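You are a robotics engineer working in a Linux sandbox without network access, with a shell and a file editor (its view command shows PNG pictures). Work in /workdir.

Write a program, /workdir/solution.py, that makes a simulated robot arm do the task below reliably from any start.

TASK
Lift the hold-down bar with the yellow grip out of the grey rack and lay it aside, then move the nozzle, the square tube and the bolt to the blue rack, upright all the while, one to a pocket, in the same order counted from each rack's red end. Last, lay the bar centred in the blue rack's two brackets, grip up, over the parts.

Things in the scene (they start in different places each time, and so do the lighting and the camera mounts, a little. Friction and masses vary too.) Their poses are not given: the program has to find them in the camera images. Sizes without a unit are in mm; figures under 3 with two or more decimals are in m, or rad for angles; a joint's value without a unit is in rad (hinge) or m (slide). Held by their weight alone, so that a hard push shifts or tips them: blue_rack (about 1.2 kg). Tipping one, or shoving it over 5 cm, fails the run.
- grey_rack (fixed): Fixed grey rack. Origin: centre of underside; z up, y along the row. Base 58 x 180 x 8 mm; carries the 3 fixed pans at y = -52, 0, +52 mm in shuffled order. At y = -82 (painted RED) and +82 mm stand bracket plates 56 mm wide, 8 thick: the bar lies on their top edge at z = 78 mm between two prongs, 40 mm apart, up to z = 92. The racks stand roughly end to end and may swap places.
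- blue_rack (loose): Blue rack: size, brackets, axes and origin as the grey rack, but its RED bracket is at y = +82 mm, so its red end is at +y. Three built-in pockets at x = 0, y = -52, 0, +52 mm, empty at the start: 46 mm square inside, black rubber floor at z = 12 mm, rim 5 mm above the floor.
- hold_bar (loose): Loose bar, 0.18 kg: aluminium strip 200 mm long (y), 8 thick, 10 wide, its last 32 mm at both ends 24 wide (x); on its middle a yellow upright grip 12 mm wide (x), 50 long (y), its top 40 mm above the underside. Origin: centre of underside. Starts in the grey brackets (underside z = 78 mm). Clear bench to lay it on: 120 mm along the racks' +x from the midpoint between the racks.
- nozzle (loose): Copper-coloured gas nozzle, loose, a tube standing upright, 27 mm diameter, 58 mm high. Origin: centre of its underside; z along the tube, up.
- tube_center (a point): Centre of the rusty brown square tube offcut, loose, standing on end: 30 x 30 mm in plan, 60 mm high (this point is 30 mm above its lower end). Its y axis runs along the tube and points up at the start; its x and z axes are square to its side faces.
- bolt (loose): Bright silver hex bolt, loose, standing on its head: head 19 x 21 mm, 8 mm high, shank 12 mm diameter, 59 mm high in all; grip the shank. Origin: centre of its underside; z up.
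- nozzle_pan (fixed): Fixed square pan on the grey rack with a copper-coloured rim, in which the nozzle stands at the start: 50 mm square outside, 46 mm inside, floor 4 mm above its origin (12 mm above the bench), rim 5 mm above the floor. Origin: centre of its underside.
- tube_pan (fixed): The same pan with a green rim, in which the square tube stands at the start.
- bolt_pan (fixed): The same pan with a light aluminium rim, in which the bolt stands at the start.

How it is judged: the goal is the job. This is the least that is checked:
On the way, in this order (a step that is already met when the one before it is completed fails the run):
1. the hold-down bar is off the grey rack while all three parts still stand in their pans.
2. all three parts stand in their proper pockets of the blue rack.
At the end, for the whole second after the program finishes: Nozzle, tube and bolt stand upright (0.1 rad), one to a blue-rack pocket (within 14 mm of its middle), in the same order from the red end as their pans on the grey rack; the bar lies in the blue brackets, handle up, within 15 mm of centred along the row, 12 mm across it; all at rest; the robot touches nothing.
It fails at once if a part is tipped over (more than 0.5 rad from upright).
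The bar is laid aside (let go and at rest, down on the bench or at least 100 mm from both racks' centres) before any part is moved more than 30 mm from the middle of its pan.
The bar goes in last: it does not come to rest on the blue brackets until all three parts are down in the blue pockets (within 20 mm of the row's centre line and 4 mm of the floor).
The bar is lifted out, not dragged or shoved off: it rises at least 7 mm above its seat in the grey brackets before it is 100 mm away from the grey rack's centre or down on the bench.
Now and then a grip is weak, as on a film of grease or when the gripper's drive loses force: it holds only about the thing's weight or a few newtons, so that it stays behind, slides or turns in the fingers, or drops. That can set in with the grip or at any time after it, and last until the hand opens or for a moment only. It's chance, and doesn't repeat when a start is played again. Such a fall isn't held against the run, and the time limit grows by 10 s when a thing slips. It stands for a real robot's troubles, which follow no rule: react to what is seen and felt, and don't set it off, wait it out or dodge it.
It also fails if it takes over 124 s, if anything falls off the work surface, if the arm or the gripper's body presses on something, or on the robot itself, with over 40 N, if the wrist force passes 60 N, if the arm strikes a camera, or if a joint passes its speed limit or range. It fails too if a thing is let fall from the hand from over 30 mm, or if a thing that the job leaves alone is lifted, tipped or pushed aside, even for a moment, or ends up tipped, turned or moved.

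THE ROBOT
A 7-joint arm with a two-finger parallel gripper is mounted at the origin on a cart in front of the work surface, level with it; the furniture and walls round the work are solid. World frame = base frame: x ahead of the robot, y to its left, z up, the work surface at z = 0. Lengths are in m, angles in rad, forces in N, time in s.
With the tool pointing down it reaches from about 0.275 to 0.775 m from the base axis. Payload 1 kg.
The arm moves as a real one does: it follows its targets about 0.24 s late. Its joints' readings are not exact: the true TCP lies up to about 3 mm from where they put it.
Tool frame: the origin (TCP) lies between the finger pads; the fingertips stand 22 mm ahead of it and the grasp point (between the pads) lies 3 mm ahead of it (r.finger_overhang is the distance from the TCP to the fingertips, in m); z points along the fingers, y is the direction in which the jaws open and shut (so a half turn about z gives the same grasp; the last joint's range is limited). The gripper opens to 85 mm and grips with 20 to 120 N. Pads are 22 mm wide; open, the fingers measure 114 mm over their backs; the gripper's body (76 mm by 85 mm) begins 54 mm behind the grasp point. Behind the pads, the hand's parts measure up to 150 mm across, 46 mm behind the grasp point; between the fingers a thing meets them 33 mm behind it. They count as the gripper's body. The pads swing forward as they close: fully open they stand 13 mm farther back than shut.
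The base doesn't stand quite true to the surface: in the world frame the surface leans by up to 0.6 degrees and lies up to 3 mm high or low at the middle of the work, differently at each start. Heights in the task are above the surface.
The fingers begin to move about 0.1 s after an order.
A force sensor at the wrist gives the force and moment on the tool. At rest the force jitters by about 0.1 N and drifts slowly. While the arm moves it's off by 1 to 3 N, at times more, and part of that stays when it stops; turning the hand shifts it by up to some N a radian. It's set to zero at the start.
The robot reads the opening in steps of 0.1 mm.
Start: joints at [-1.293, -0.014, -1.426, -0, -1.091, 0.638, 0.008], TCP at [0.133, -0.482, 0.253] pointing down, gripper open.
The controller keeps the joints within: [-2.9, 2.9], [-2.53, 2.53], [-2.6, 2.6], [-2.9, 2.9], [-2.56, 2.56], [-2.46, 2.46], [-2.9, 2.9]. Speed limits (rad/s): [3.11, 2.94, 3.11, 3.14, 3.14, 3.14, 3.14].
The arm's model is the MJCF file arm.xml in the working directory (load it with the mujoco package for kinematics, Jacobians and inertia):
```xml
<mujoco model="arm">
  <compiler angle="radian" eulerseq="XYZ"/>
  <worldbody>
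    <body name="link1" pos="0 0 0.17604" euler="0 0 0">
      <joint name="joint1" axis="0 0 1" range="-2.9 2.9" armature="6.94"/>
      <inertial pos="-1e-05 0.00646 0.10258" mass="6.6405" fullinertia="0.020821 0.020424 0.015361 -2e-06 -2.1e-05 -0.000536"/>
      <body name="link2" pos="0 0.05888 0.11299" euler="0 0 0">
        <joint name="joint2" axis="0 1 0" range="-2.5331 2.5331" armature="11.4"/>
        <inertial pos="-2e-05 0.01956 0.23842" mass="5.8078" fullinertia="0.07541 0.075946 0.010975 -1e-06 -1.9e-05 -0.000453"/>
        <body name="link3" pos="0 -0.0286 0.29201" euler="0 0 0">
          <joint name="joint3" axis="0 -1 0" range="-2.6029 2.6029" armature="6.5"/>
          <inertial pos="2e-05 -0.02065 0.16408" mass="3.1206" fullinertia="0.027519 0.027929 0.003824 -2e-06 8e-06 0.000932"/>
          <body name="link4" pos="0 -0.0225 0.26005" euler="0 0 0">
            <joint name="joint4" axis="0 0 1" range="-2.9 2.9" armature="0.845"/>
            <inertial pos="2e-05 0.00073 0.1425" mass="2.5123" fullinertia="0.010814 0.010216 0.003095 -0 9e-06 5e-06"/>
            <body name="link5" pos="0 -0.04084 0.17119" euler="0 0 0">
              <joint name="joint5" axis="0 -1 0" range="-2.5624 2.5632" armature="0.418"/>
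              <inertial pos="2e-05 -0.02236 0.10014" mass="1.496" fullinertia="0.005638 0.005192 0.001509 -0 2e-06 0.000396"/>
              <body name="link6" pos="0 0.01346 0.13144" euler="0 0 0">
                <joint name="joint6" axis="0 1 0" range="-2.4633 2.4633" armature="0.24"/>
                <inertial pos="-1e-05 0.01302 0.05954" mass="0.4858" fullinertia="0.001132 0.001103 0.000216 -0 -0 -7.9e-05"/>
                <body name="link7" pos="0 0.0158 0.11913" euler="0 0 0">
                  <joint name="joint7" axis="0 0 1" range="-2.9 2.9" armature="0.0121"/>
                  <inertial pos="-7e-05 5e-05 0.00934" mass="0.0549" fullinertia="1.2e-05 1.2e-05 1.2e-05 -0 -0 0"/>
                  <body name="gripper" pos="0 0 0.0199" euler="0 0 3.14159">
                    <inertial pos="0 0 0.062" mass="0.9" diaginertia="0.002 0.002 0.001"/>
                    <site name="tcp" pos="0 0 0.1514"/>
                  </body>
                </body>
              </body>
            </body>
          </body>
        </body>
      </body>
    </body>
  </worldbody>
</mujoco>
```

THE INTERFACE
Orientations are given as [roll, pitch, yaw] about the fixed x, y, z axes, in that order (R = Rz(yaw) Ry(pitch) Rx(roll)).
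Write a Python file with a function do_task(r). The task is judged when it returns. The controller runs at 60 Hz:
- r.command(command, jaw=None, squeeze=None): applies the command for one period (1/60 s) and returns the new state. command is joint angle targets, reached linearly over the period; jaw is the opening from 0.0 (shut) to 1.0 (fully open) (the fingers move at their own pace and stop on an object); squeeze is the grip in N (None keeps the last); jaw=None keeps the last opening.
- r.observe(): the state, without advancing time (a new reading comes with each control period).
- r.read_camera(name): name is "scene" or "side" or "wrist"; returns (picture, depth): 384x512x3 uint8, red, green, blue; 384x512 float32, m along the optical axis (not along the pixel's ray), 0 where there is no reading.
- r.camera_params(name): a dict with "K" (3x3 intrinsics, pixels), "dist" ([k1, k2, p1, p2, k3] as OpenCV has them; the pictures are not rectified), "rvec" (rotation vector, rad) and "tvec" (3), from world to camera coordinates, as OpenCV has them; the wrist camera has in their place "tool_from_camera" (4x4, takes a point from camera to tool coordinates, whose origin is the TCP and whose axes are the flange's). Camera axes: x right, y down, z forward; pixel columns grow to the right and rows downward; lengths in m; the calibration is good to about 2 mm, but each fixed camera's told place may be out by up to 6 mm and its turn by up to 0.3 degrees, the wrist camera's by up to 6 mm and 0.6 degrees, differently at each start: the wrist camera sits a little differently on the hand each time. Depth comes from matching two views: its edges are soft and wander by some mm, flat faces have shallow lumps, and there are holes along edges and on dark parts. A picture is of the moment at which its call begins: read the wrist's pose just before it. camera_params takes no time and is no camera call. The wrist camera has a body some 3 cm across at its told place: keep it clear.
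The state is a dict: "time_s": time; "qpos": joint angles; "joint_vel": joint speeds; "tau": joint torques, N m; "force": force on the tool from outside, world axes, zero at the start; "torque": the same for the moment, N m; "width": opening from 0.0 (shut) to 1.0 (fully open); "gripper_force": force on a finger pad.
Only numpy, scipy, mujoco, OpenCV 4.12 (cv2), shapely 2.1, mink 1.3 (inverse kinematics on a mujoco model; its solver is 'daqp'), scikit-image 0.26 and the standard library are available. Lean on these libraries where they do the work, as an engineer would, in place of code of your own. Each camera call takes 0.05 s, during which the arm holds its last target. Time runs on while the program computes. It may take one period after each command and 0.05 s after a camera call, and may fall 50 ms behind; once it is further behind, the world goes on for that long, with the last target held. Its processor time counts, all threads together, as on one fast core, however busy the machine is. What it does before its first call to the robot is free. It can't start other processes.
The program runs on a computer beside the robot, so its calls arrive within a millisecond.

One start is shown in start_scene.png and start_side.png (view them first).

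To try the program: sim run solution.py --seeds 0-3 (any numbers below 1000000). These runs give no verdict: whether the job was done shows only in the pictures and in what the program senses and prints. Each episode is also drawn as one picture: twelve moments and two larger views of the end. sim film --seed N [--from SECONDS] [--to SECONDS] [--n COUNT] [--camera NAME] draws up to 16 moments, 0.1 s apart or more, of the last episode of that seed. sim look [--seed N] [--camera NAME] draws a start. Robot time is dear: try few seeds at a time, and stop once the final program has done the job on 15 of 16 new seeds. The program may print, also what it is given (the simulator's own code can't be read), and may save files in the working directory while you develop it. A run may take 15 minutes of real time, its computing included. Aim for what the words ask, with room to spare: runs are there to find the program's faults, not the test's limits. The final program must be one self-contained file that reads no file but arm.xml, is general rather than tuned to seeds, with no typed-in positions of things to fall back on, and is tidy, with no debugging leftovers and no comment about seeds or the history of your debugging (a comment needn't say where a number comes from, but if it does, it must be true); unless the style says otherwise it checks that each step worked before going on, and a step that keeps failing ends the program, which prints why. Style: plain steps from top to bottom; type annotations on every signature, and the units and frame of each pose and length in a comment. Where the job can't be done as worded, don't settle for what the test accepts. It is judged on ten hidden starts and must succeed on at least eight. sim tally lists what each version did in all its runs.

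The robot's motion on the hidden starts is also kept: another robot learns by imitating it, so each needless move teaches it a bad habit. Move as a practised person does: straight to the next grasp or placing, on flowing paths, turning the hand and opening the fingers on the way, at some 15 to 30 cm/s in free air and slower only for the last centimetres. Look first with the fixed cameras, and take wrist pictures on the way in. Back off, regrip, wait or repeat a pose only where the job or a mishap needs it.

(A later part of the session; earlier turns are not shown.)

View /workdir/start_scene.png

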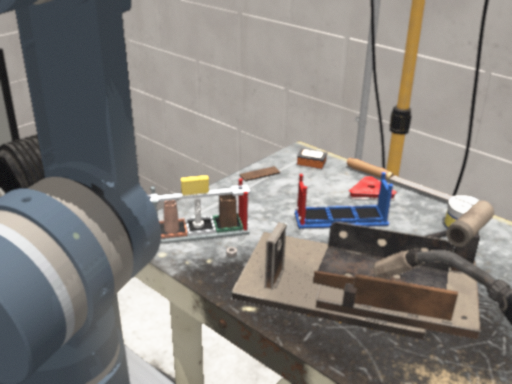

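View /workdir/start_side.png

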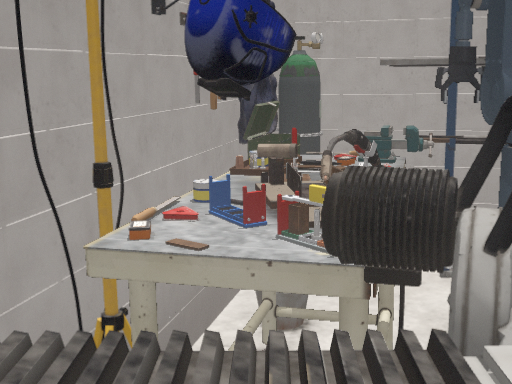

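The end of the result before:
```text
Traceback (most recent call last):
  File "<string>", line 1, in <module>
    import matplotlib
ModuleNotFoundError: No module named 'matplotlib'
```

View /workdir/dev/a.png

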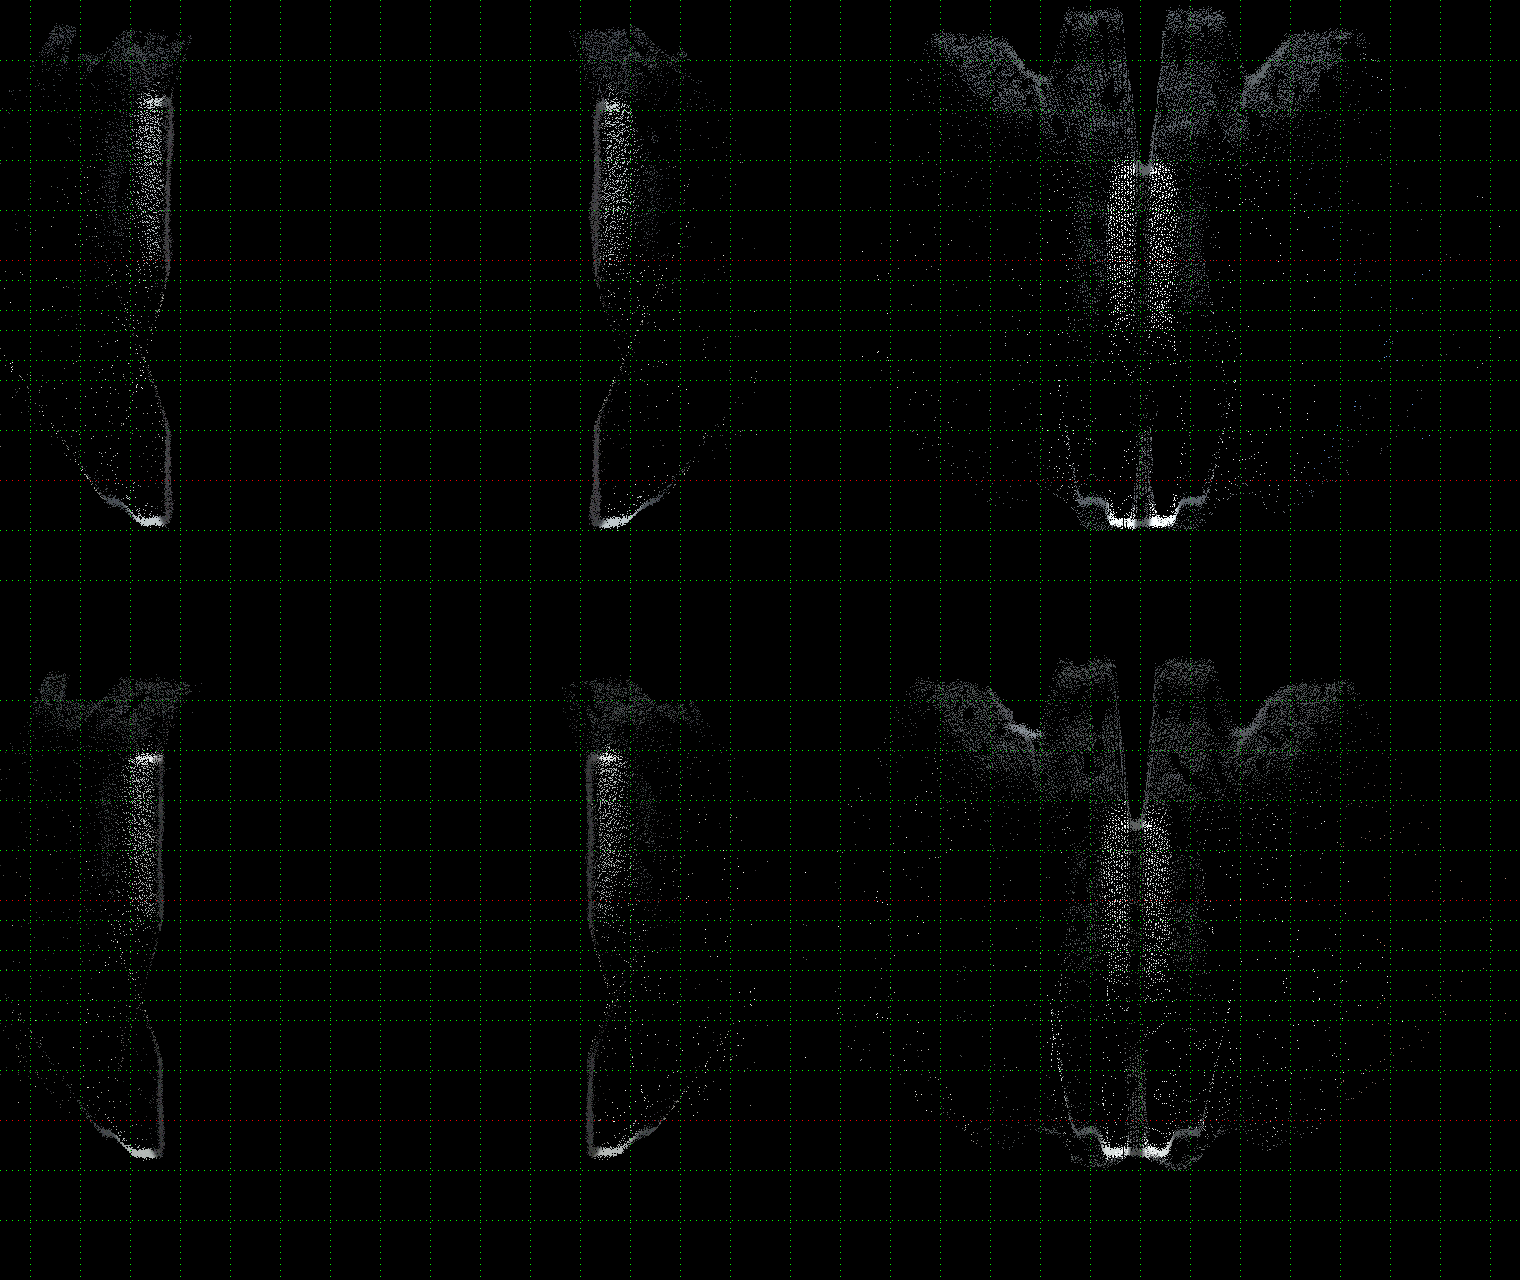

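```bash
cd /workdir; cat > solution.py <<'E'
"""Move three parts from the grey rack to the blue rack and lay the hold-down bar over them.

Lengths are in m, angles in rad, times in s and forces in N.
A pose is [x, y, z, yaw] in the world (robot base) frame, for an upright thing or for the hand pointing down.
A thing's own frame has its origin at the centre of its underside, z up.
"""
from __future__ import annotations

from dataclasses import dataclass
from typing import Any, Callable

import cv2
import mink
import mujoco
import numpy as np
from scipy.optimize import least_squares
from scipy.spatial import cKDTree

Array = np.ndarray
Shape = Callable[[Array], Array]  # N x 3 points in a thing's own frame -> signed distances from its surface (m)

# Rack frame (m).
SLOT_Y = (-0.052, 0.0, 0.052)  # the grey pans, counted from the red end; the blue pockets have the opposite sign
FLOOR_Z, SEAT_Z, PRONG_Z, BRACKET_Y = 0.012, 0.078, 0.092, 0.082
BAR_ASIDE_X = 0.120  # clear bench, from the midpoint between the racks

# Tool frame (m).
JAW_SPAN = 0.085
PAD_SIDE_X = 0.011
OPEN_PAD_BACK_Z = -0.029
FINGERTIP_Z = 0.022

PERIOD = 1 / 60  # s
LAG = 0.24  # s, by which the arm trails its targets
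SPEED = 0.29  # m/s, the most in free air
CLEARANCE = 0.020  # m, kept over the prongs
SQUEEZE = 40.0  # N
TRIES = 4


class Failure(Exception):
    """A step cannot be done; the message says why."""


# ---------------------------------------------------------------- shapes and poses

def boxes(*rows: tuple[float, ...]) -> Shape:
    """A union of boxes, each (centre x, y, z, size x, y, z) in mm in the thing's own frame."""
    table = np.array(rows) / 1000

    def distance(points: Array) -> Array:
        x, y, z = (np.abs(points[:, k, None] - table[:, k]) - table[:, 3 + k] / 2 for k in range(3))
        outside = np.sqrt(np.maximum(x, 0) ** 2 + np.maximum(y, 0) ** 2 + np.maximum(z, 0) ** 2)
        return (outside + np.minimum(np.maximum(np.maximum(x, y), z), 0)).min(axis=1)
    return distance


def rings(*rows: tuple[float, ...]) -> Shape:
    """A union of rings about z, each (inner radius, outer radius, bottom, top) in mm in the thing's own frame."""
    section = boxes(*[((r0 + r1) / 2, 0, (z0 + z1) / 2, r1 - r0, 100, z1 - z0) for r0, r1, z0, z1 in rows])
    return lambda p: section(np.column_stack([np.hypot(p[:, 0], p[:, 1]), 0 * p[:, 0], p[:, 2]]))


def bracket(y: float) -> list[tuple[float, ...]]:
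    """The boxes of the bracket that stands at y (mm, rack frame)."""
    return [(0, y, 43, 56, 8, 70), (-24, y, 85, 8, 8, 14), (24, y, 85, 8, 8, 14)]


BRACKETS = boxes(*bracket(-82), *bracket(82))
BLUE_BODY = boxes((0, 0, 6, 58, 180, 12), *bracket(-82))
BLUE_PAINT = boxes((-26, 0, 4, 6, 180, 8), (26, 0, 4, 6, 180, 8), (-24, 0, 12.5, 2, 154, 9), (24, 0, 12.5, 2, 154, 9),
                   (0, -26, 12.5, 50, 6, 9), (0, 26, 12.5, 50, 6, 9), (0, -76, 12.5, 50, 2, 9), (0, 76, 12.5, 50, 2, 9),
                   (0, -83, 4, 58, 14, 8), (0, 83, 4, 58, 14, 8), *bracket(-82), *bracket(82))


@dataclass(frozen=True)
class Kind:
    """A sort of thing to be handled; lengths in m in its own frame."""
    name: str
    shape: Shape
    height: float
    width: float  # between the pads
    grip_z: float  # where the TCP goes


BAR = Kind("bar", boxes((0, 0, 4, 10, 200, 8), (0, -84, 4, 24, 32, 8), (0, 84, 4, 24, 32, 8), (0, 0, 24, 12, 50, 32)),
           0.040, 0.012, 0.031)
NOZZLE = Kind("nozzle", rings((11, 13.5, 0, 44), (9, 12, 44, 58)), 0.058, 0.027, 0.046)
TUBE = Kind("tube", boxes((-13.5, 0, 30, 3, 30, 60), (13.5, 0, 30, 3, 30, 60), (0, -13.5, 30, 30, 3, 60),
                          (0, 13.5, 30, 30, 3, 60)), 0.060, 0.030, 0.046)
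BOLT = Kind("bolt", rings((-10, 10, 0, 8), (-6, 6, 0, 59)), 0.059, 0.012, 0.046)


def wrap(angle: float, period: float = 2 * np.pi) -> float:
    """The angle nearest zero that equals `angle` up to whole periods (rad)."""
    return (angle + period / 2) % period - period / 2


def turn(yaw: float) -> Array:
    """The rotation matrix of `yaw` (rad) about z."""
    return np.array([[np.cos(yaw), -np.sin(yaw), 0], [np.sin(yaw), np.cos(yaw), 0], [0, 0, 1]])


def local(pose: Array, points: Array) -> Array:
    """World points (m) in the frame of `pose`."""
    return (points - pose[:3]) @ turn(pose[3])


def offset(pose: Array, x: float = 0.0, y: float = 0.0, z: float = 0.0, yaw: float = 0.0) -> Array:
    """The world pose that lies at x, y, z (m) and yaw (rad) in the frame of `pose`."""
    return pose + np.append(turn(pose[3]) @ [x, y, z], yaw)


def thin(points: Array, count: int) -> Array:
    """At most `count` of the points, evenly picked."""
    return points[::len(points) // count + 1]


def fit(shape: Shape, points: Array, guess: Array, slack: float = 0.001) -> tuple[Array, float]:
    """The pose near `guess` that lays the shape on the world points, and the share of them within 2 * slack (m)."""
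    points = thin(points, 450)

    def misfit(pose: Array) -> Array:
        return np.append(shape(local(pose, points)), (pose - guess) * [0.1, 0.1, 0.1, 0.002])

    result = least_squares(misfit, guess, loss="soft_l1", f_scale=slack, x_scale=[1, 1, 1, 20], ftol=1e-3, max_nfev=15)
    return result.x, float(np.mean(np.abs(result.fun[:-4]) < 2 * slack))


# ---------------------------------------------------------------- motion

@dataclass
class Stroke:
    """One smooth change of the hand's target pose. Strokes that overlap in time add up to a flowing path."""
    start: float  # s on the arm's clock
    duration: float  # s
    change: Array  # of the world pose

    @property
    def end(self) -> float:
        return self.start + self.duration

    def share(self, time: float) -> float:
        """How much of the stroke is done at `time` (s), from 0 to 1."""
        ramp = min(0.45, self.duration / 2)

        def travel(t: float) -> float:
            if t <= 0:
                return 0.0
            return t - ramp / 2 if t >= ramp else (t - ramp / np.pi * np.sin(np.pi * t / ramp)) / 2
        return (travel(time - self.start) - travel(time - self.end + ramp)) / (self.duration - ramp)

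    def time_at(self, share: float) -> float:
        """The time (s) at which that share of the stroke is done."""
        times = np.linspace(self.start, self.end, 40)
        return float(np.interp(share, [self.share(t) for t in times], times))


class Arm:
    """Drives the hand, pointing down, along strokes."""

    def __init__(self, robot: Any) -> None:
        model = mujoco.MjModel.from_xml_path("arm.xml")
        self.robot = robot
        self.planned, self.measured = mink.Configuration(model), mink.Configuration(model)
        self.reach = mink.FrameTask("tcp", "site", position_cost=1.0, orientation_cost=0.3)
        self.posture = mink.PostureTask(model, cost=2e-3)
        self.limits = [mink.ConfigurationLimit(model),
                       mink.VelocityLimit(model, {model.joint(j).name: 2.0 for j in range(model.njnt)})]
        self.state = robot.observe()
        self.planned.update(self.state["qpos"])
        self.posture.set_target(self.state["qpos"])
        self.goal = self.pose()  # world pose at which the strokes end
        self.strokes: list[Stroke] = []
        self.clock = 0.0  # s of commanded motion
        self.opening = JAW_SPAN  # m, as ordered

    def tool(self) -> Array:
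        """The 4 x 4 transform from the tool frame to the world frame, as the joints read now."""
        self.measured.update(self.state["qpos"])
        return self.measured.get_transform_frame_to_world("tcp", "site").as_matrix()

    def pose(self) -> Array:
        """The hand's world pose, as the joints read now."""
        tool = self.tool()
        return np.append(tool[:3, 3], np.arctan2(tool[1, 0], tool[0, 0]))

    def gap(self) -> float:
        """The distance between the pads (m)."""
        return self.state["width"] * JAW_SPAN

    def target(self) -> Array:
        """The world pose being commanded now."""
        return self.goal - sum((1 - s.share(self.clock)) * s.change for s in self.strokes)

    def add(self, change: Array, start: float | None = None, duration: float | None = None) -> Stroke:
        """Plan a change of the world pose, by default from now on and at free-air pace."""
        length = max(np.linalg.norm(change[:3]), 0.25 * abs(change[3]))
        if duration is None:
            duration = length / SPEED + 0.45
        stroke = Stroke(self.clock if start is None else max(start, self.clock), duration, np.array(change, float))
        self.strokes.append(stroke)
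        self.goal = self.goal + stroke.change
        return stroke

    def step(self) -> None:
        """Command one control period."""
        self.clock += PERIOD
        self.strokes = [s for s in self.strokes if s.end > self.clock]
        target = self.target()
        self.reach.set_target(mink.SE3.from_rotation_and_translation(
            mink.SO3.from_rpy_radians(np.pi, 0.0, target[3]), target[:3]))
        for _ in range(2):
            speed = mink.solve_ik(self.planned, [self.reach, self.posture], PERIOD / 2, "daqp", 1e-6, limits=self.limits)
            self.planned.integrate_inplace(speed, PERIOD / 2)
        self.state = self.robot.command(self.planned.q, jaw=self.opening / JAW_SPAN, squeeze=SQUEEZE)

    def run(self, until: float, stop: Callable[[], bool] = lambda: False) -> bool:
        """Follow the strokes until that time (s, arm's clock); False if `stop` came true first."""
        while self.clock < until:
            self.step()
            if stop():
                return False
        return True

    def end(self) -> float:
        """The time (s, arm's clock) at which the last stroke ends."""
        return max([s.end for s in self.strokes], default=self.clock)

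    def halt(self) -> None:
        """Drop the strokes and stay where the hand is."""
        self.strokes = []
        self.goal = np.append(self.pose()[:3], self.goal[3] + wrap(self.pose()[3] - self.goal[3]))

    def travel(self, to: Array, cruise_z: float, clear_z: float) -> Stroke:
        """Plan to rise to cruise_z and cross to above the pose `to`, setting off sideways as the TCP passes clear_z.

        Heights are in m in the world frame. Returns the sideways stroke.
        """
        from_z = self.goal[2]
        rise = self.add(np.array([0, 0, cruise_z - from_z, 0]))
        across = self.add((to - self.goal) * [1, 1, 0, 1])
        if from_z < clear_z:
            cleared = rise.time_at((clear_z - from_z) / (cruise_z - from_z))
            first_bit = across.time_at(0.002 / max(np.linalg.norm(across.change[:2]), 0.002)) - across.start
            across.start = max(self.clock, cleared - first_bit)
        return across

    def descend(self, z: float, start: float, duration: float | None = None) -> Stroke:
        """Plan to go down to world height z (m) from time `start` (s, arm's clock)."""
        return self.add(np.array([0, 0, z - self.goal[2], 0]), start, duration)

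    def steer(self, to: Array) -> None:
        """Bend the planned path so that it ends at the world pose `to`."""
        self.add(to - self.goal)


# ---------------------------------------------------------------- seeing

@dataclass
class View:
    """A coloured point cloud."""
    points: Array  # N x 3, m, world frame
    hsv: Array  # N x 3, OpenCV's hue, saturation and value

    def within(self, pose: Array, x: float, y: float, low: float, high: float) -> View:
        """What lies within +-x, +-y and between the heights low and high (m) in the frame of `pose`."""
        p = local(pose, self.points)
        keep = (np.abs(p[:, 0]) < x) & (np.abs(p[:, 1]) < y) & (p[:, 2] > low) & (p[:, 2] < high)
        return View(self.points[keep], self.hsv[keep])

    def coloured(self, colour: str) -> Array:
        """The world points (m) that are blue, red or yellow."""
        hue, spread, least = {"blue": (108, 9, 130), "red": (0, 5, 160), "yellow": (27, 5, 140)}[colour]
        away = np.abs((self.hsv[:, 0].astype(int) - hue + 90) % 180 - 90)
        return self.points[(away <= spread) & (self.hsv[:, 1] >= least) & (self.hsv[:, 2] >= 45)]


class Eyes:
    """The three cameras."""

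    def __init__(self, robot: Any, arm: Arm) -> None:
        self.robot, self.arm = robot, arm
        self.params = {name: robot.camera_params(name) for name in ("scene", "side", "wrist")}
        self.rays: dict[str, Array] = {}  # per pixel, camera frame, at unit depth
        self.mount = np.array(self.params["wrist"]["tool_from_camera"])  # camera frame -> tool frame

    def read(self, name: str, frame: Array, stride: int) -> View:
        """Take a picture and lift every stride-th pixel into the frame that `frame` (4 x 4) takes the camera's to."""
        picture, depth = self.robot.read_camera(name)
        if name not in self.rays:
            rows, columns = np.indices(depth.shape, np.float32)
            pixels = np.dstack([columns, rows]).reshape(-1, 1, 2)
            flat = cv2.undistortPoints(pixels, self.params[name]["K"], self.params[name]["dist"])
            self.rays[name] = np.dstack([flat.reshape(*depth.shape, 2), np.ones(depth.shape)])
        every = np.s_[::stride, ::stride]
        seen = depth[every] > 0
        points = self.rays[name][every][seen] * depth[every][seen, None]
        return View(points @ frame[:3, :3].T + frame[:3, 3], cv2.cvtColor(picture, cv2.COLOR_RGB2HSV)[every][seen])

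    def fixed(self, name: str) -> View:
        """What a fixed camera sees within the arm's reach, no higher than the racks."""
        camera_from_world = np.eye(4)
        camera_from_world[:3, :3] = cv2.Rodrigues(self.params[name]["rvec"])[0]
        camera_from_world[:3, 3] = self.params[name]["tvec"]
        view = self.read(name, np.linalg.inv(camera_from_world), 1)
        radius, z = np.hypot(view.points[:, 0], view.points[:, 1]), view.points[:, 2]
        keep = (view.points[:, 0] > 0.2) & (radius < 0.82) & (z > -0.02) & (z < 0.14)
        return View(view.points[keep], view.hsv[keep])

    def wrist(self) -> View:
        """What the wrist camera sees."""
        self.arm.state = self.robot.observe()
        return self.read("wrist", self.arm.tool() @ self.mount, 2)

    def calibrate(self) -> None:
        """Shift the wrist camera's told place so that the open pads are seen where they are in the tool frame."""
        points = self.read("wrist", self.mount, 1).points
        points = points[(np.abs(points) < [0.025, 0.065, 0.045]).all(axis=1)]
        mid_pad = points[np.abs(points[:, 2] + 0.010) < 0.008]
        if min(np.sum(mid_pad[:, 1] < 0), np.sum(mid_pad[:, 1] > 0)) < 200:
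            raise Failure("the wrist camera does not see both finger pads")
        inner = mid_pad[np.abs(mid_pad[:, 0] - np.percentile(mid_pad[:, 0], 90) + 0.009) < 0.005]
        y = (np.median(inner[inner[:, 1] < 0, 1]) + np.median(inner[inner[:, 1] > 0, 1])) / 2
        on_side = points[np.abs(np.abs(points[:, 1] - y) - JAW_SPAN / 2 - 0.004) < 0.002]
        x = np.median(on_side[np.abs(on_side[:, 2] + 0.010) < 0.008, 0])
        z = np.percentile(on_side[np.abs(on_side[:, 0] - x) < 0.001, 2], 3)
        self.mount[:3, 3] += np.clip([PAD_SIDE_X - x, -y, OPEN_PAD_BACK_Z - z], -0.008, 0.008)
        print("calib", np.round(np.array([PAD_SIDE_X - x, -y, OPEN_PAD_BACK_Z - z]) * 1e3, 1))


def densest(points: Array, radius: float, what: str) -> Array:
    """The points within `radius` (m) of the place where they are thickest."""
    if len(points) < 25:
        raise Failure(f"{what} is not to be seen")
    tree, tried = cKDTree(points), thin(points, 100)
    return points[tree.query_ball_point(tried[np.argmax(tree.query_ball_point(tried, radius / 2, return_length=True))], radius)]


def survey(eyes: Eyes) -> tuple[Array, Array]:
    """Rough world poses of the bar and the blue rack, from the fixed cameras."""
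    views = [eyes.fixed("scene"), eyes.fixed("side")]
    yellow = np.vstack([view.coloured("yellow") for view in views])
    grip = np.median(densest(yellow[yellow[:, 2] > SEAT_Z], 0.04, "the yellow grip"), axis=0)
    paint = densest(np.vstack([view.coloured("blue") for view in views]), 0.19, "the blue rack")
    middle = np.median(paint, axis=0)
    yaw = np.arctan2(grip[1] - middle[1], grip[0] - middle[0]) - np.pi / 2
    fits = [fit(BLUE_BODY, paint, offset(np.array([*middle[:2], 0, yaw + flip]), y=0.04), 0.004) for flip in (0, np.pi)]
    blue, share = max(fits, key=lambda f: f[1])
    print("survey", grip.round(3), blue.round(3), [round(f[1], 2) for f in fits])
    if share < 0.4:
        raise Failure("the blue patch on the bench does not fit the blue rack")
    row = np.arctan2(grip[1] - blue[1], grip[0] - blue[0]) - np.pi / 2
    return np.array([*grip[:2], SEAT_Z, blue[3] + wrap(row - blue[3], np.pi)]), blue


def find_bar(view: View, near: Array) -> Array | None:
    """The bar's world pose, if it lies grip up near that pose."""
    yellow = view.within(near, 0.06, 0.07, 0.0, 0.06).coloured("yellow")
    if len(yellow) < 40:
        return None
    top_z = np.percentile(yellow[:, 2], 85)
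    top = yellow[yellow[:, 2] > top_z - 0.004, :2]
    along = np.linalg.eigh(np.cov(top.T))[1][:, 1]
    yaw = near[3] + wrap(np.arctan2(along[1], along[0]) - np.pi / 2 - near[3], np.pi)
    guess = np.array([*top.mean(axis=0), top_z - BAR.height, yaw])
    pose, share = fit(BAR.shape, view.within(guess, 0.016, 0.11, 0.004, 0.045).points, guess)
    print("bar", pose.round(4), round(share, 2))
    return pose if share > 0.6 else None


def find_grey_rack(view: View, bar: Array) -> Array:
    """The grey rack's world pose, from a view of it with the bar at its pose in the brackets."""
    guess = offset(bar, z=-SEAT_Z)
    ends = [view.within(offset(guess, y=y), 0.04, 0.013, 0.02, PRONG_Z + 0.003) for y in (-BRACKET_Y, BRACKET_Y)]
    red = [len(end.coloured("red")) for end in ends]
    if max(red) < 10:
        raise Failure("the grey rack's red end is not to be seen")
    points = np.vstack([end.points for end in ends])
    pose, share = fit(BRACKETS, points[BAR.shape(local(bar, points)) > 0.003], guess)
    print("grey", pose.round(4), round(share, 2), red)
    return np.array([*pose[:2], guess[2], pose[3] + (np.pi if red[1] > red[0] else 0.0)])


def find_blue_rack(view: View, near: Array) -> Array | None:
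    """The blue rack's world pose, if enough of it is seen near that pose."""
    around = view.within(near, 0.055, 0.115, -0.008, PRONG_Z + 0.01)
    red_end = around.within(offset(near, y=BRACKET_Y), 0.055, 0.03, 0.0, PRONG_Z + 0.01)
    points = np.vstack([around.coloured("blue"), red_end.coloured("red")])
    if len(points) < 200:
        return None
    pose, share = fit(BLUE_PAINT, points, near)
    print("blue", pose.round(4), round(share, 2), len(points), np.percentile(local(pose, points)[:, 1], [1, 99]).round(3))
    return pose if share > 0.7 else None


def find_part(view: View, near: Array, kinds: list[Kind]) -> tuple[Kind, Array] | None:
    """Which of those parts stands upright near that world pose, and its pose."""
    around = view.within(near, 0.025, 0.024, 0.018, 0.066)
    top = around.within(near, 0.025, 0.024, 0.052, 0.066).points
    if len(top) < 15:
        return None
    centre, _, degrees = cv2.minAreaRect((top[:, :2] * 1000).astype(np.float32))
    guess = np.array([*np.array(centre) / 1000, near[2], near[3] + wrap(np.radians(degrees) - near[3], np.pi / 2)])
    fits = [(kind, *fit(kind.shape, thin(around.points, 250), guess)) for kind in kinds]
    kind, pose, share = max(fits, key=lambda f: f[2])
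    if kind is not TUBE:
        pose[3] = near[3]
    print("part", kind.name, ((pose - near) * 1e3).round(1), [round(f[2], 2) for f in fits])
    return (kind, pose) if share > 0.5 else None


# ---------------------------------------------------------------- handling

class Cell:
    """The robot and what it knows of the racks."""

    def __init__(self, robot: Any) -> None:
        self.arm = Arm(robot)
        self.eyes = Eyes(robot, self.arm)
        self.eyes.calibrate()
        self.bar, self.blue = survey(self.eyes)
        self.grey = offset(self.bar, z=-SEAT_Z)

    def hand_at(self, kind: Kind, pose: Array) -> Array:
        """The hand's world pose for holding a thing that has that pose: jaws across its x, by the least turn."""
        yaw = self.arm.goal[3]
        return np.array([*pose[:2], pose[2] + kind.grip_z, yaw + wrap(pose[3] + np.pi / 2 - yaw, np.pi)])

    def prong_top(self) -> float:
        return max(self.grey[2], self.blue[2]) + PRONG_Z

    def close(self, kind: Kind) -> bool:
        arm = self.arm
        arm.run(arm.end() + LAG - 0.15)
        arm.opening = 0.0
        arm.run(arm.clock + 1.0, lambda: arm.state["gripper_force"] > 0.6 * SQUEEZE)
        arm.run(arm.clock + 0.05)
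        print("grip", kind.name, round(arm.gap() * 1e3, 1), arm.state["gripper_force"])
        return abs(arm.gap() - kind.width) < 0.005

    def put(self, kind: Kind, place: Callable[[], Array], look: bool) -> None:
        arm = self.arm
        to = self.hand_at(kind, place())
        clear = self.prong_top() + kind.grip_z
        across = arm.travel(to, clear + CLEARANCE, clear)
        arm.run(across.start + 0.1)
        self.eyes.wrist()
        arm.run(across.end - 0.2)
        view = self.eyes.wrist()
        if look:
            seen = find_blue_rack(view, self.blue)
            if seen is not None:
                self.blue = seen
        to = self.hand_at(kind, place())
        arm.steer(np.array([*to[:2], arm.goal[2], to[3]]))
        down = arm.descend(to[2] + 0.005, arm.clock + 0.1)
        creep = arm.descend(to[2] - 0.003, down.end - 0.3, 0.9)
        arm.run(down.end - 0.1)
        rest = arm.state["force"][2]
        touched = not arm.run(creep.end + LAG, lambda: arm.state["force"][2] - rest > 3.0)
        print("put", kind.name, touched, ((arm.pose() - to) * 1e3).round(1))
        arm.halt()
        arm.opening = kind.width + 0.024
        arm.run(arm.clock + 0.25)

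    def reach(self, kind: Kind, near: Array, height: float, find: Callable[[View], Array | None]) -> Array:
        arm = self.arm
        clear = self.prong_top() + FINGERTIP_Z
        across = arm.travel(self.hand_at(kind, near), max(height, clear + CLEARANCE), clear)
        arm.run(across.start + 0.2)
        self.eyes.wrist()
        arm.opening = kind.width + 0.030
        arm.run(across.end - 0.2)
        pose = find(self.eyes.wrist())
        if pose is None:
            raise Failure("not seen")
        to = self.hand_at(kind, pose)
        arm.steer(np.array([*to[:2], arm.goal[2], to[3]]))
        arm.descend(to[2], arm.clock + 0.05)
        return pose


def do_task(r: Any) -> None:
    cell = Cell(r)
    def first(view):
        bar = find_bar(view, cell.bar)
        cell.grey = find_grey_rack(view, bar)
        return bar
    cell.reach(BAR, cell.bar, 0.21, first)
    cell.close(BAR)
    mid = (cell.grey + cell.blue) / 2
    mid[3] = cell.grey[3] + wrap(cell.blue[3] - cell.grey[3], np.pi) / 2
    mid[2] = cell.grey[2]
    aside = offset(mid, x=BAR_ASIDE_X)
    cell.put(BAR, lambda: aside, False)
    kinds = [NOZZLE, TUBE, BOLT]
    for y in SLOT_Y:
        pan = offset(cell.grey, y=y, z=FLOOR_Z)
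        got = []
        def part(view):
            got.extend(find_part(view, pan, kinds))
            return got[1]
        cell.reach(TUBE, pan, 0.15, part)
        kinds.remove(got[0])
        cell.close(got[0])
        cell.put(got[0], lambda: offset(cell.blue, y=-y, z=FLOOR_Z), True)
    cell.reach(BAR, aside, 0.14, lambda v: find_bar(v, aside))
    cell.close(BAR)
    cell.put(BAR, lambda: offset(cell.blue, z=SEAT_Z), True)
    cell.arm.add(np.array([0, 0, 0.08, 0]))
    cell.arm.run(cell.arm.end() + LAG)
    find_bar(cell.eyes.wrist(), offset(cell.blue, z=SEAT_Z))
E
cat > dev/rec.py <<'E'
import sys, pickle, os, time, traceback, numpy as np
sys.path.insert(0,'/workdir')
import solution
class R:
    def __init__(s,r): s.r=r; s.log=[]; s.shots=[]; s.par={}; s.finger_overhang=r.finger_overhang
    def observe(s): return s.r.observe()
    def command(s,q,jaw=None,squeeze=None):
        st=s.r.command(q,jaw=jaw,squeeze=squeeze); s.log.append((np.array(q),jaw,st)); return st
    def camera_params(s,n): s.par[n]=s.r.camera_params(n); return s.par[n]
    def read_camera(s,n):
        st=s.r.observe(); im=s.r.read_camera(n); s.shots.append((n,st,*im)); return im
def do_task(r):
    w=R(r)
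    try: solution.do_task(w)
    except Exception: print(traceback.format_exc())
    i=0
    while True:
        try: f=open(f'dev/r{i}.pkl','xb'); break
        except FileExistsError: i+=1
    pickle.dump(dict(log=w.log,shots=w.shots,par=w.par),f); f.close(); print('saved',i)
E
cat > dev/t3.py <<'E'
import sys;sys.path.insert(0,'dev');sys.path.insert(0,'.')
from u import *
import solution as S,time
for k in (0,1):
  d=pickle.load(open(f'dev/l{k}.pkl','rb'))
  class R:
    i=0
    def observe(s): return d['shots'][s.i][1]
    def camera_params(s,n): return d[n+'_p']
    def read_camera(s,n): return d['shots'][s.i][2:] if n=='wrist' else d[n]
  r=R();t=time.time();c=S.Cell(r);print(time.time()-t)
  for i in range(3,11):
    r.i=i;t=time.time();v=c.eyes.wrist();t1=time.time();print('--',i)
    b=S.find_bar(v,c.bar)
    if b is not None:
      try:S.find_grey_rack(v,b)
      except S.Failure as e:print(e)
    t2=time.time();S.find_blue_rack(v,c.blue);print(round(t1-t,3),round(t2-t1,3),round(time.time()-t2,3))
E
python dev/t3.py
```

```text
calib [ 2.7 -0.3 14.4]
survey [0.643 0.072 0.095] [0.416 0.247 0.003 0.993] [0.57, 0.94]
0.18770980834960938
-- 3
bar [0.6404 0.0763 0.0756 0.8572] 0.93
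the grey rack's red end is not to be seen
blue [0.4145 0.2497 0.0039 1.0545] 0.84 1389 [-0.089  0.08 ]
0.006 0.018 0.024
-- 4
blue [0.4143 0.2491 0.0035 1.0552] 0.86 1615 [-0.089  0.089]
0.006 0.001 0.016
-- 5
bar [0.6397 0.077  0.0743 0.8662] 0.95
the grey rack's red end is not to be seen
blue [0.4132 0.2475 0.0036 1.0471] 0.85 1236 [-0.09  0.07]
0.006 0.013 0.012
-- 6
bar [0.6396 0.0752 0.074  0.8535] 0.94
grey [0.6478 0.064  0.0084 0.8488] 0.59 [209, 0]
blue [ 0.4131  0.2466 -0.0035  1.07  ] 0.97 279 [-0.091 -0.077]
0.006 0.024 0.018
-- 7
bar [0.6392 0.0754 0.0739 0.8871] 0.95
grey [0.6424 0.0689 0.0085 0.859 ] 0.79 [328, 0]
0.006 0.032 0.002
-- 8
blue [ 0.4137  0.247  -0.0044  1.0482] 0.95 2043 [-0.09  -0.002]
0.006 0.002 0.029
-- 9
blue [0.413  0.2468 0.0034 1.0673] 0.89 2568 [-0.089  0.088]
0.005 0.001 0.034
-- 10
blue [0.4142 0.2487 0.0029 1.0653] 0.89 3485 [-0.089  0.085]
0.007 0.002 0.035
calib [ 4.5  1.  13.1]
survey [0.406 0.243 0.102] [ 0.64   0.104 -0.     0.796] [0.91, 0.57]
0.1978769302368164
-- 3
bar [0.4066 0.2458 0.0671 0.6935] 0.67
grey [ 4.103e-01  2.431e-01 -4.000e-04  8.024e-01] 0.79 [304, 0]
blue [ 0.6422  0.1001 -0.0066  0.8103] 0.87 957 [-0.028  0.088]
0.006 0.025 0.011
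-- 4
bar [0.41   0.2431 0.0671 0.801 ] 0.89
grey [ 0.4101  0.2427 -0.0116  0.7894] 0.78 [267, 0]
blue [ 0.6418  0.1    -0.0069  0.7911] 0.91 696 [-0.003  0.088]
0.006 0.017 0.01
-- 5
bar [0.4287 0.2291 0.0663 1.0751] 0.63
the grey rack's red end is not to be seen
blue [ 0.6467  0.0955 -0.0065  0.8076] 0.72 1206 [-0.039  0.093]
0.005 0.012 0.011
-- 6
blue [ 0.6411  0.1002 -0.0061  0.7847] 0.87 2390 [-0.089  0.087]
0.006 0.001 0.02
-- 7
blue [ 0.6406  0.0989 -0.0115  0.7863] 0.95 2726 [-0.089  0.087]
0.006 0.001 0.023
-- 8
blue [ 0.6393  0.0982 -0.0106  0.7982] 0.97 1616 [0.012 0.086]
0.007 0.001 0.023
-- 9
bar [0.41   0.2408 0.0679 0.8253] 0.95
grey [ 0.4078  0.241  -0.0104  0.8101] 0.86 [225, 0]
0.006 0.016 0.001
-- 10
bar [0.41   0.241  0.0682 0.8156] 0.96
grey [ 0.4084  0.2414 -0.0102  0.8054] 0.87 [353, 0]
0.005 0.019 0.001
```

```bash
cd /workdir; python - <<'E'
s=open('solution.py').read()
s=s.replace('''        z = np.percentile(on_side[np.abs(on_side[:, 0] - x) < 0.001, 2], 3)
''','''        face = np.sort(on_side[np.abs(on_side[:, 0] - x) < 0.0012, 2])
        face = face[face < -0.015]
        z = np.percentile(np.split(face, np.flatnonzero(np.diff(face) > 0.001) + 1)[-1], 5)
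''')
s=s.replace('''BLUE_PAINT = boxes((-26, 0, 4, 6, 180, 8), (26, 0, 4, 6, 180, 8), (-24, 0, 12.5, 2, 154, 9), (24, 0, 12.5, 2, 154, 9),
                   (0, -26, 12.5, 50, 6, 9), (0, 26, 12.5, 50, 6, 9), (0, -76, 12.5, 50, 2, 9), (0, 76, 12.5, 50, 2, 9),
                   (0, -83, 4, 58, 14, 8), (0, 83, 4, 58, 14, 8), *bracket(-82), *bracket(82))''','''BLUE_PAINT = boxes((-26, 0, 4, 6, 180, 8), (26, 0, 4, 6, 180, 8), (-24, 0, 8.5, 2, 154, 17), (24, 0, 8.5, 2, 154, 17),
                   (0, -26, 8.5, 50, 6, 17), (0, 26, 8.5, 50, 6, 17), (0, -76, 8.5, 50, 2, 17), (0, 76, 8.5, 50, 2, 17),
                   (0, -83, 4, 58, 14, 8), (0, 83, 4, 58, 14, 8), *bracket(-82), *bracket(82))''')
s=s.replace("ftol=1e-3, max_nfev=15","ftol=1e-4, max_nfev=20")
s=s.replace('''    result = least_squares(misfit, guess,''','''    result = least_squares(lambda step: misfit(guess + step), np.zeros(4),''').replace("x_scale=[1, 1, 1, 20]","x_scale=[0.003, 0.003, 0.003, 0.05]").replace("return result.x, float","return guess + result.x, float")
s=s.replace('''        seen = depth[every] > 0
''','''        step = cv2.dilate(depth, None) - cv2.erode(np.where(depth > 0, depth, np.inf), None)
        seen = ((depth > 0) & (step < 0.04 * depth))[every]
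''')
open('solution.py','w').write(s)
E
python dev/t3.py
```

```text
calib [ 2.6 -0.3 14.4]
survey [0.643 0.073 0.095] [0.416 0.246 0.    1.015] [0.57, 0.93]
0.20670318603515625
-- 3
bar [0.6383 0.078  0.0757 0.8586] 0.93
the grey rack's red end is not to be seen
blue [ 0.4142  0.2488 -0.0027  1.0557] 0.96 1333 [-0.089  0.08 ]
0.006 0.017 0.018
-- 4
blue [ 0.4145  0.249  -0.0033  1.0515] 0.96 1528 [-0.089  0.083]
0.005 0.001 0.018
-- 5
bar [0.6392 0.078  0.0743 0.8661] 0.96
the grey rack's red end is not to be seen
blue [ 0.4139  0.2483 -0.0032  1.0748] 0.96 1147 [-0.09   0.072]
0.005 0.016 0.015
-- 6
bar [0.6403 0.0756 0.0739 0.8543] 0.97
grey [ 0.6425  0.0684 -0.0048  0.8588] 0.94 [145, 0]
blue [ 0.413   0.2467 -0.0035  1.0704] 0.97 277 [-0.091 -0.08 ]
0.007 0.025 0.014
-- 7
bar [0.6393 0.076  0.0739 0.8865] 0.95
grey [ 0.642   0.0682 -0.0045  0.8583] 0.95 [235, 0]
0.006 0.023 0.001
-- 8
blue [ 0.4138  0.2473 -0.0046  1.0442] 0.99 1881 [-0.089 -0.003]
0.006 0.001 0.016
-- 9
blue [ 0.4138  0.248  -0.0034  1.0643] 0.98 2284 [-0.089  0.082]
0.006 0.001 0.016
-- 10
blue [ 0.4135  0.2473 -0.0035  1.0667] 0.98 3102 [-0.089  0.081]
0.006 0.001 0.024
calib [ 4.5  1.  13.2]
survey [0.405 0.243 0.102] [ 0.64   0.104 -0.     0.796] [0.89, 0.59]
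0.16816973686218262
-- 3
bar [0.4125 0.2386 0.0669 0.6968] 0.77
grey [ 0.4075  0.239  -0.0083  0.742 ] 0.73 [260, 0]
blue [ 0.6422  0.1    -0.0081  0.8069] 0.85 898 [-0.028  0.084]
0.005 0.022 0.031
-- 4
bar [0.41   0.2429 0.0671 0.8385] 0.93
grey [ 0.4076  0.2403 -0.0119  0.8223] 0.87 [225, 0]
blue [ 0.6408  0.0988 -0.0116  0.7923] 0.94 587 [-0.003  0.084]
0.005 0.019 0.022
-- 5
bar [0.431  0.2295 0.0666 0.8148] 0.71
the grey rack's red end is not to be seen
blue [ 0.6407  0.0985 -0.0049  0.7886] 0.84 1165 [-0.046  0.083]
0.005 0.012 0.013
-- 6
blue [ 0.6404  0.0995 -0.0113  0.7851] 0.96 2130 [-0.089  0.082]
0.005 0.001 0.037
-- 7
blue [ 0.6409  0.0995 -0.0113  0.7906] 0.96 2382 [-0.089  0.082]
0.005 0.001 0.028
-- 8
blue [ 0.6408  0.1003 -0.0042  0.8264] 0.81 1375 [0.011 0.084]
0.006 0.001 0.021
-- 9
bar [0.4105 0.2412 0.0679 0.7978] 0.96
grey [ 0.4081  0.2416 -0.0104  0.81  ] 0.95 [140, 0]
0.005 0.02 0.001
-- 10
bar [0.4097 0.2405 0.0682 0.808 ] 0.98
grey [ 0.409   0.2423 -0.0102  0.7974] 0.96 [223, 0]
0.005 0.019 0.001
```

```bash
cd /workdir; cat > dev/t4.py <<'E'
import sys;sys.path.insert(0,'dev')
from u import *
for k in (0,1):
  d=pickle.load(open(f'dev/l{k}.pkl','rb'));p=d['wrist_p']
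  T,s,im,dp=d['shots'][0];Q=cloud(dp,p,p['tool_from_camera'])[dp>0]*1e3
  Q=Q[(abs(abs(Q[:,1])-46.5)<2)&(abs(Q[:,0])<25)]
  for z in range(-46,10,2):
    q=Q[(Q[:,2]>=z)&(Q[:,2]<z+2)]
    if len(q):print(z,len(q),np.percentile(q[:,0],[10,50,90]).round(1))
E
python dev/t4.py
```

```text
-46 132 [ 8.7  9.5 10.3]
-44 172 [ 8.6  9.4 10.2]
-42 216 [ 8.7  9.5 10.3]
-40 161 [ 8.8  9.7 10.6]
-38 151 [ 9.   9.5 10.2]
-36 97 [8.  9.4 9.9]
-34 120 [5.2 7.8 9.1]
-32 343 [2.8 7.  8.7]
-30 127 [7.7 8.4 8.9]
-28 123 [7.8 8.3 9. ]
-26 117 [7.8 8.3 8.9]
-24 122 [7.9 8.5 9. ]
-22 100 [7.9 8.4 8.9]
-20 98 [7.9 8.4 8.9]
-18 100 [7.6 8.3 8.7]
-16 107 [7.5 8.3 8.8]
-14 109 [7.7 8.4 9.1]
-12 101 [7.8 8.6 9.2]
-10 80 [7.7 8.4 9.1]
-8 81 [7.6 8.3 9. ]
-6 68 [7.2 8.4 8.8]
-4 70 [-14.7   8.1   8.9]
-2 61 [-18.3   8.1   9. ]
0 35 [-18.4   7.4   8.7]
2 20 [-21.    6.2   7.7]
4 19 [-18.8   5.1   6.1]
6 15 [-21.4 -16.    5.8]
8 17 [-19.5  -9.2   2.3]
-46 15 [7.9 8.3 8.5]
-44 158 [6.8 7.5 8.2]
-42 136 [7.  7.7 8.2]
-40 178 [7.1 7.7 8.6]
-38 171 [7.2 7.8 9.1]
-36 120 [7.  7.6 8.8]
-34 92 [6.5 7.2 8. ]
-32 70 [4.2 6.2 7.3]
-30 272 [2.9 5.1 6.6]
-28 196 [3.2 6.2 7.1]
-26 124 [6.2 6.8 7.3]
-24 118 [6.2 6.7 7.2]
-22 99 [6.  6.6 7.1]
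-20 106 [6.1 6.6 7. ]
-18 95 [5.9 6.4 7. ]
-16 86 [5.8 6.3 6.8]
-14 110 [5.7 6.4 6.9]
-12 97 [5.7 6.5 7.5]
-10 97 [-16.6   6.4   7.3]
-8 94 [-0.1  6.4  7.3]
-6 74 [-2.4  6.6  7.1]
-4 78 [-17.1   6.6   7.1]
-2 73 [5.8 6.7 7.1]
0 64 [5.3 6.7 7.3]
2 49 [0.1 6.7 7.3]
4 29 [-18.3   6.1   6.6]
6 14 [-18.6 -10.    5.2]
8 22 [-18.6  -4.4   3.9]
```

```bash
cd /workdir; python - <<'E'
s=open('solution.py').read()
a=s.index("        face = np.sort(");b=s.index("        self.mount[:3, 3] +=")
s=s[:a]+'''        z = np.median(on_side[(np.abs(on_side[:, 0] - x + 0.004) < 0.002) & (on_side[:, 2] < -0.018), 2])
'''+s[b:]
s=s.replace('''    guess = np.array([*top.mean(axis=0), top_z - BAR.height, yaw])
    pose, share = fit(BAR.shape, view.within(guess, 0.016, 0.11, 0.004, 0.045).points, guess)
''','''    pose = np.array([*top.mean(axis=0), top_z - BAR.height, yaw])
    for slack in (0.003, 0.001):
        pose, share = fit(BAR.shape, view.within(pose, 0.018, 0.11, 0.005, 0.045).points, pose, slack)
''')
open('solution.py','w').write(s)
E
python dev/t3.py | grep -v blue
```

```text
calib [ 2.6 -0.3  2.2]
survey [0.643 0.073 0.095] [0.416 0.246 0.    1.015] [0.57, 0.93]
0.14034581184387207
-- 3
bar [0.6387 0.0777 0.0815 0.8528] 0.93
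the grey rack's red end is not to be seen
0.006 0.017 0.012
-- 4
0.005 0.001 0.016
-- 5
bar [0.6394 0.0778 0.0801 0.8655] 0.96
the grey rack's red end is not to be seen
0.005 0.015 0.013
-- 6
bar [0.6409 0.076  0.0797 0.8422] 0.94
grey [0.6423 0.0681 0.0012 0.8621] 0.94 [145, 0]
0.005 0.025 0.016
-- 7
bar [0.6395 0.0763 0.0798 0.8868] 0.95
grey [0.6421 0.0683 0.0013 0.859 ] 0.96 [235, 0]
0.006 0.037 0.001
-- 8
0.005 0.001 0.012
-- 9
0.005 0.001 0.013
-- 10
0.007 0.001 0.026
calib [ 4.5  1.  -0.4]
survey [0.405 0.243 0.102] [ 0.64   0.104 -0.     0.796] [0.89, 0.59]
0.14785170555114746
-- 3
bar [0.4104 0.2422 0.0756 0.7392] 0.87
grey [ 0.4081  0.24   -0.001   0.758 ] 0.81 [262, 0]
0.005 0.022 0.01
-- 4
bar [0.409  0.2417 0.0755 0.8098] 0.94
grey [ 0.4077  0.2405 -0.003   0.8214] 0.91 [225, 0]
0.005 0.02 0.014
-- 5
bar [0.4326 0.2287 0.0752 0.4168] 0.77
the grey rack's red end is not to be seen
0.004 0.02 0.02
-- 6
0.005 0.001 0.018
-- 7
0.006 0.001 0.016
-- 8
0.005 0.001 0.012
-- 9
bar [0.4103 0.241  0.0763 0.8173] 0.96
grey [ 0.4082  0.2417 -0.0017  0.8095] 0.95 [140, 0]
0.004 0.019 0.001
-- 10
bar [0.4101 0.2413 0.0766 0.833 ] 0.97
grey [ 0.4087  0.242  -0.0014  0.7975] 0.95 [223, 0]
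0.004 0.021 0.001
```

```bash
cd /workdir; cat > dev/t5.py <<'E'
import sys;sys.path.insert(0,'dev');sys.path.insert(0,'.')
from u import *
import solution as S,time
out=[]
for k,ii in ((0,(6,7)),(1,(9,10))):
  d=pickle.load(open(f'dev/l{k}.pkl','rb'))
  class R:
    i=0
    def observe(s): return d['shots'][s.i][1]
    def camera_params(s,n): return d[n+'_p']
    def read_camera(s,n): return d['shots'][s.i][2:] if n=='wrist' else d[n]
  r=R();c=S.Cell(r)
  for i in ii:
    r.i=i;v=c.eyes.wrist();b=S.find_bar(v,c.bar);P=v.within(b,.03,.11,.005,.045).points;L=S.local(b,P)*1e3
    cv=np.zeros((300,1200,3),'uint8')
    col=cv2.applyColorMap(np.clip(L[:,2]*6,0,255).astype('uint8'),cv2.COLORMAP_TURBO)[:,0]
    for l,cc in zip(L,col): cv2.circle(cv,(int(l[1]*5+600),int(l[0]*5+150)),1,cc.tolist(),-1)
    for (cx,cy,w,h) in((0,0,10,200),(0,-84,24,32),(0,84,24,32),(0,0,12,50)): cv2.rectangle(cv,(int((cy-h/2)*5+600),int((cx-w/2)*5+150)),(int((cy+h/2)*5+600),int((cx+w/2)*5+150)),(255,255,255))
    out.append(cv)
    print([round(float(np.sum(np.abs(S.BAR.shape(S.local(b+[0,0,0,a],S.thin(P,450)))))),3) for a in np.arange(-.04,.041,.01)])
cv2.imwrite('dev/a.png',np.vstack(out))
E
python dev/t5.py
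```

View /workdir/dev/a.png

```text
calib [ 2.6 -0.3  2.2]
survey [0.643 0.073 0.095] [0.416 0.246 0.    1.015] [0.57, 0.93]
bar [0.6409 0.076  0.0797 0.8422] 0.94
[0.645, 0.614, 0.592, 0.576, 0.576, 0.58, 0.584, 0.587, 0.59]
bar [0.6395 0.0763 0.0798 0.8868] 0.95
[0.55, 0.542, 0.531, 0.523, 0.525, 0.539, 0.566, 0.598, 0.637]
calib [ 4.5  1.  -0.4]
survey [0.405 0.243 0.102] [ 0.64   0.104 -0.     0.796] [0.89, 0.59]
bar [0.4103 0.241  0.0763 0.8173] 0.96
[0.543, 0.544, 0.553, 0.566, 0.574, 0.58, 0.588, 0.605, 0.625]
bar [0.4101 0.2413 0.0766 0.833 ] 0.97
[0.603, 0.609, 0.615, 0.619, 0.626, 0.637, 0.653, 0.678, 0.717]
```

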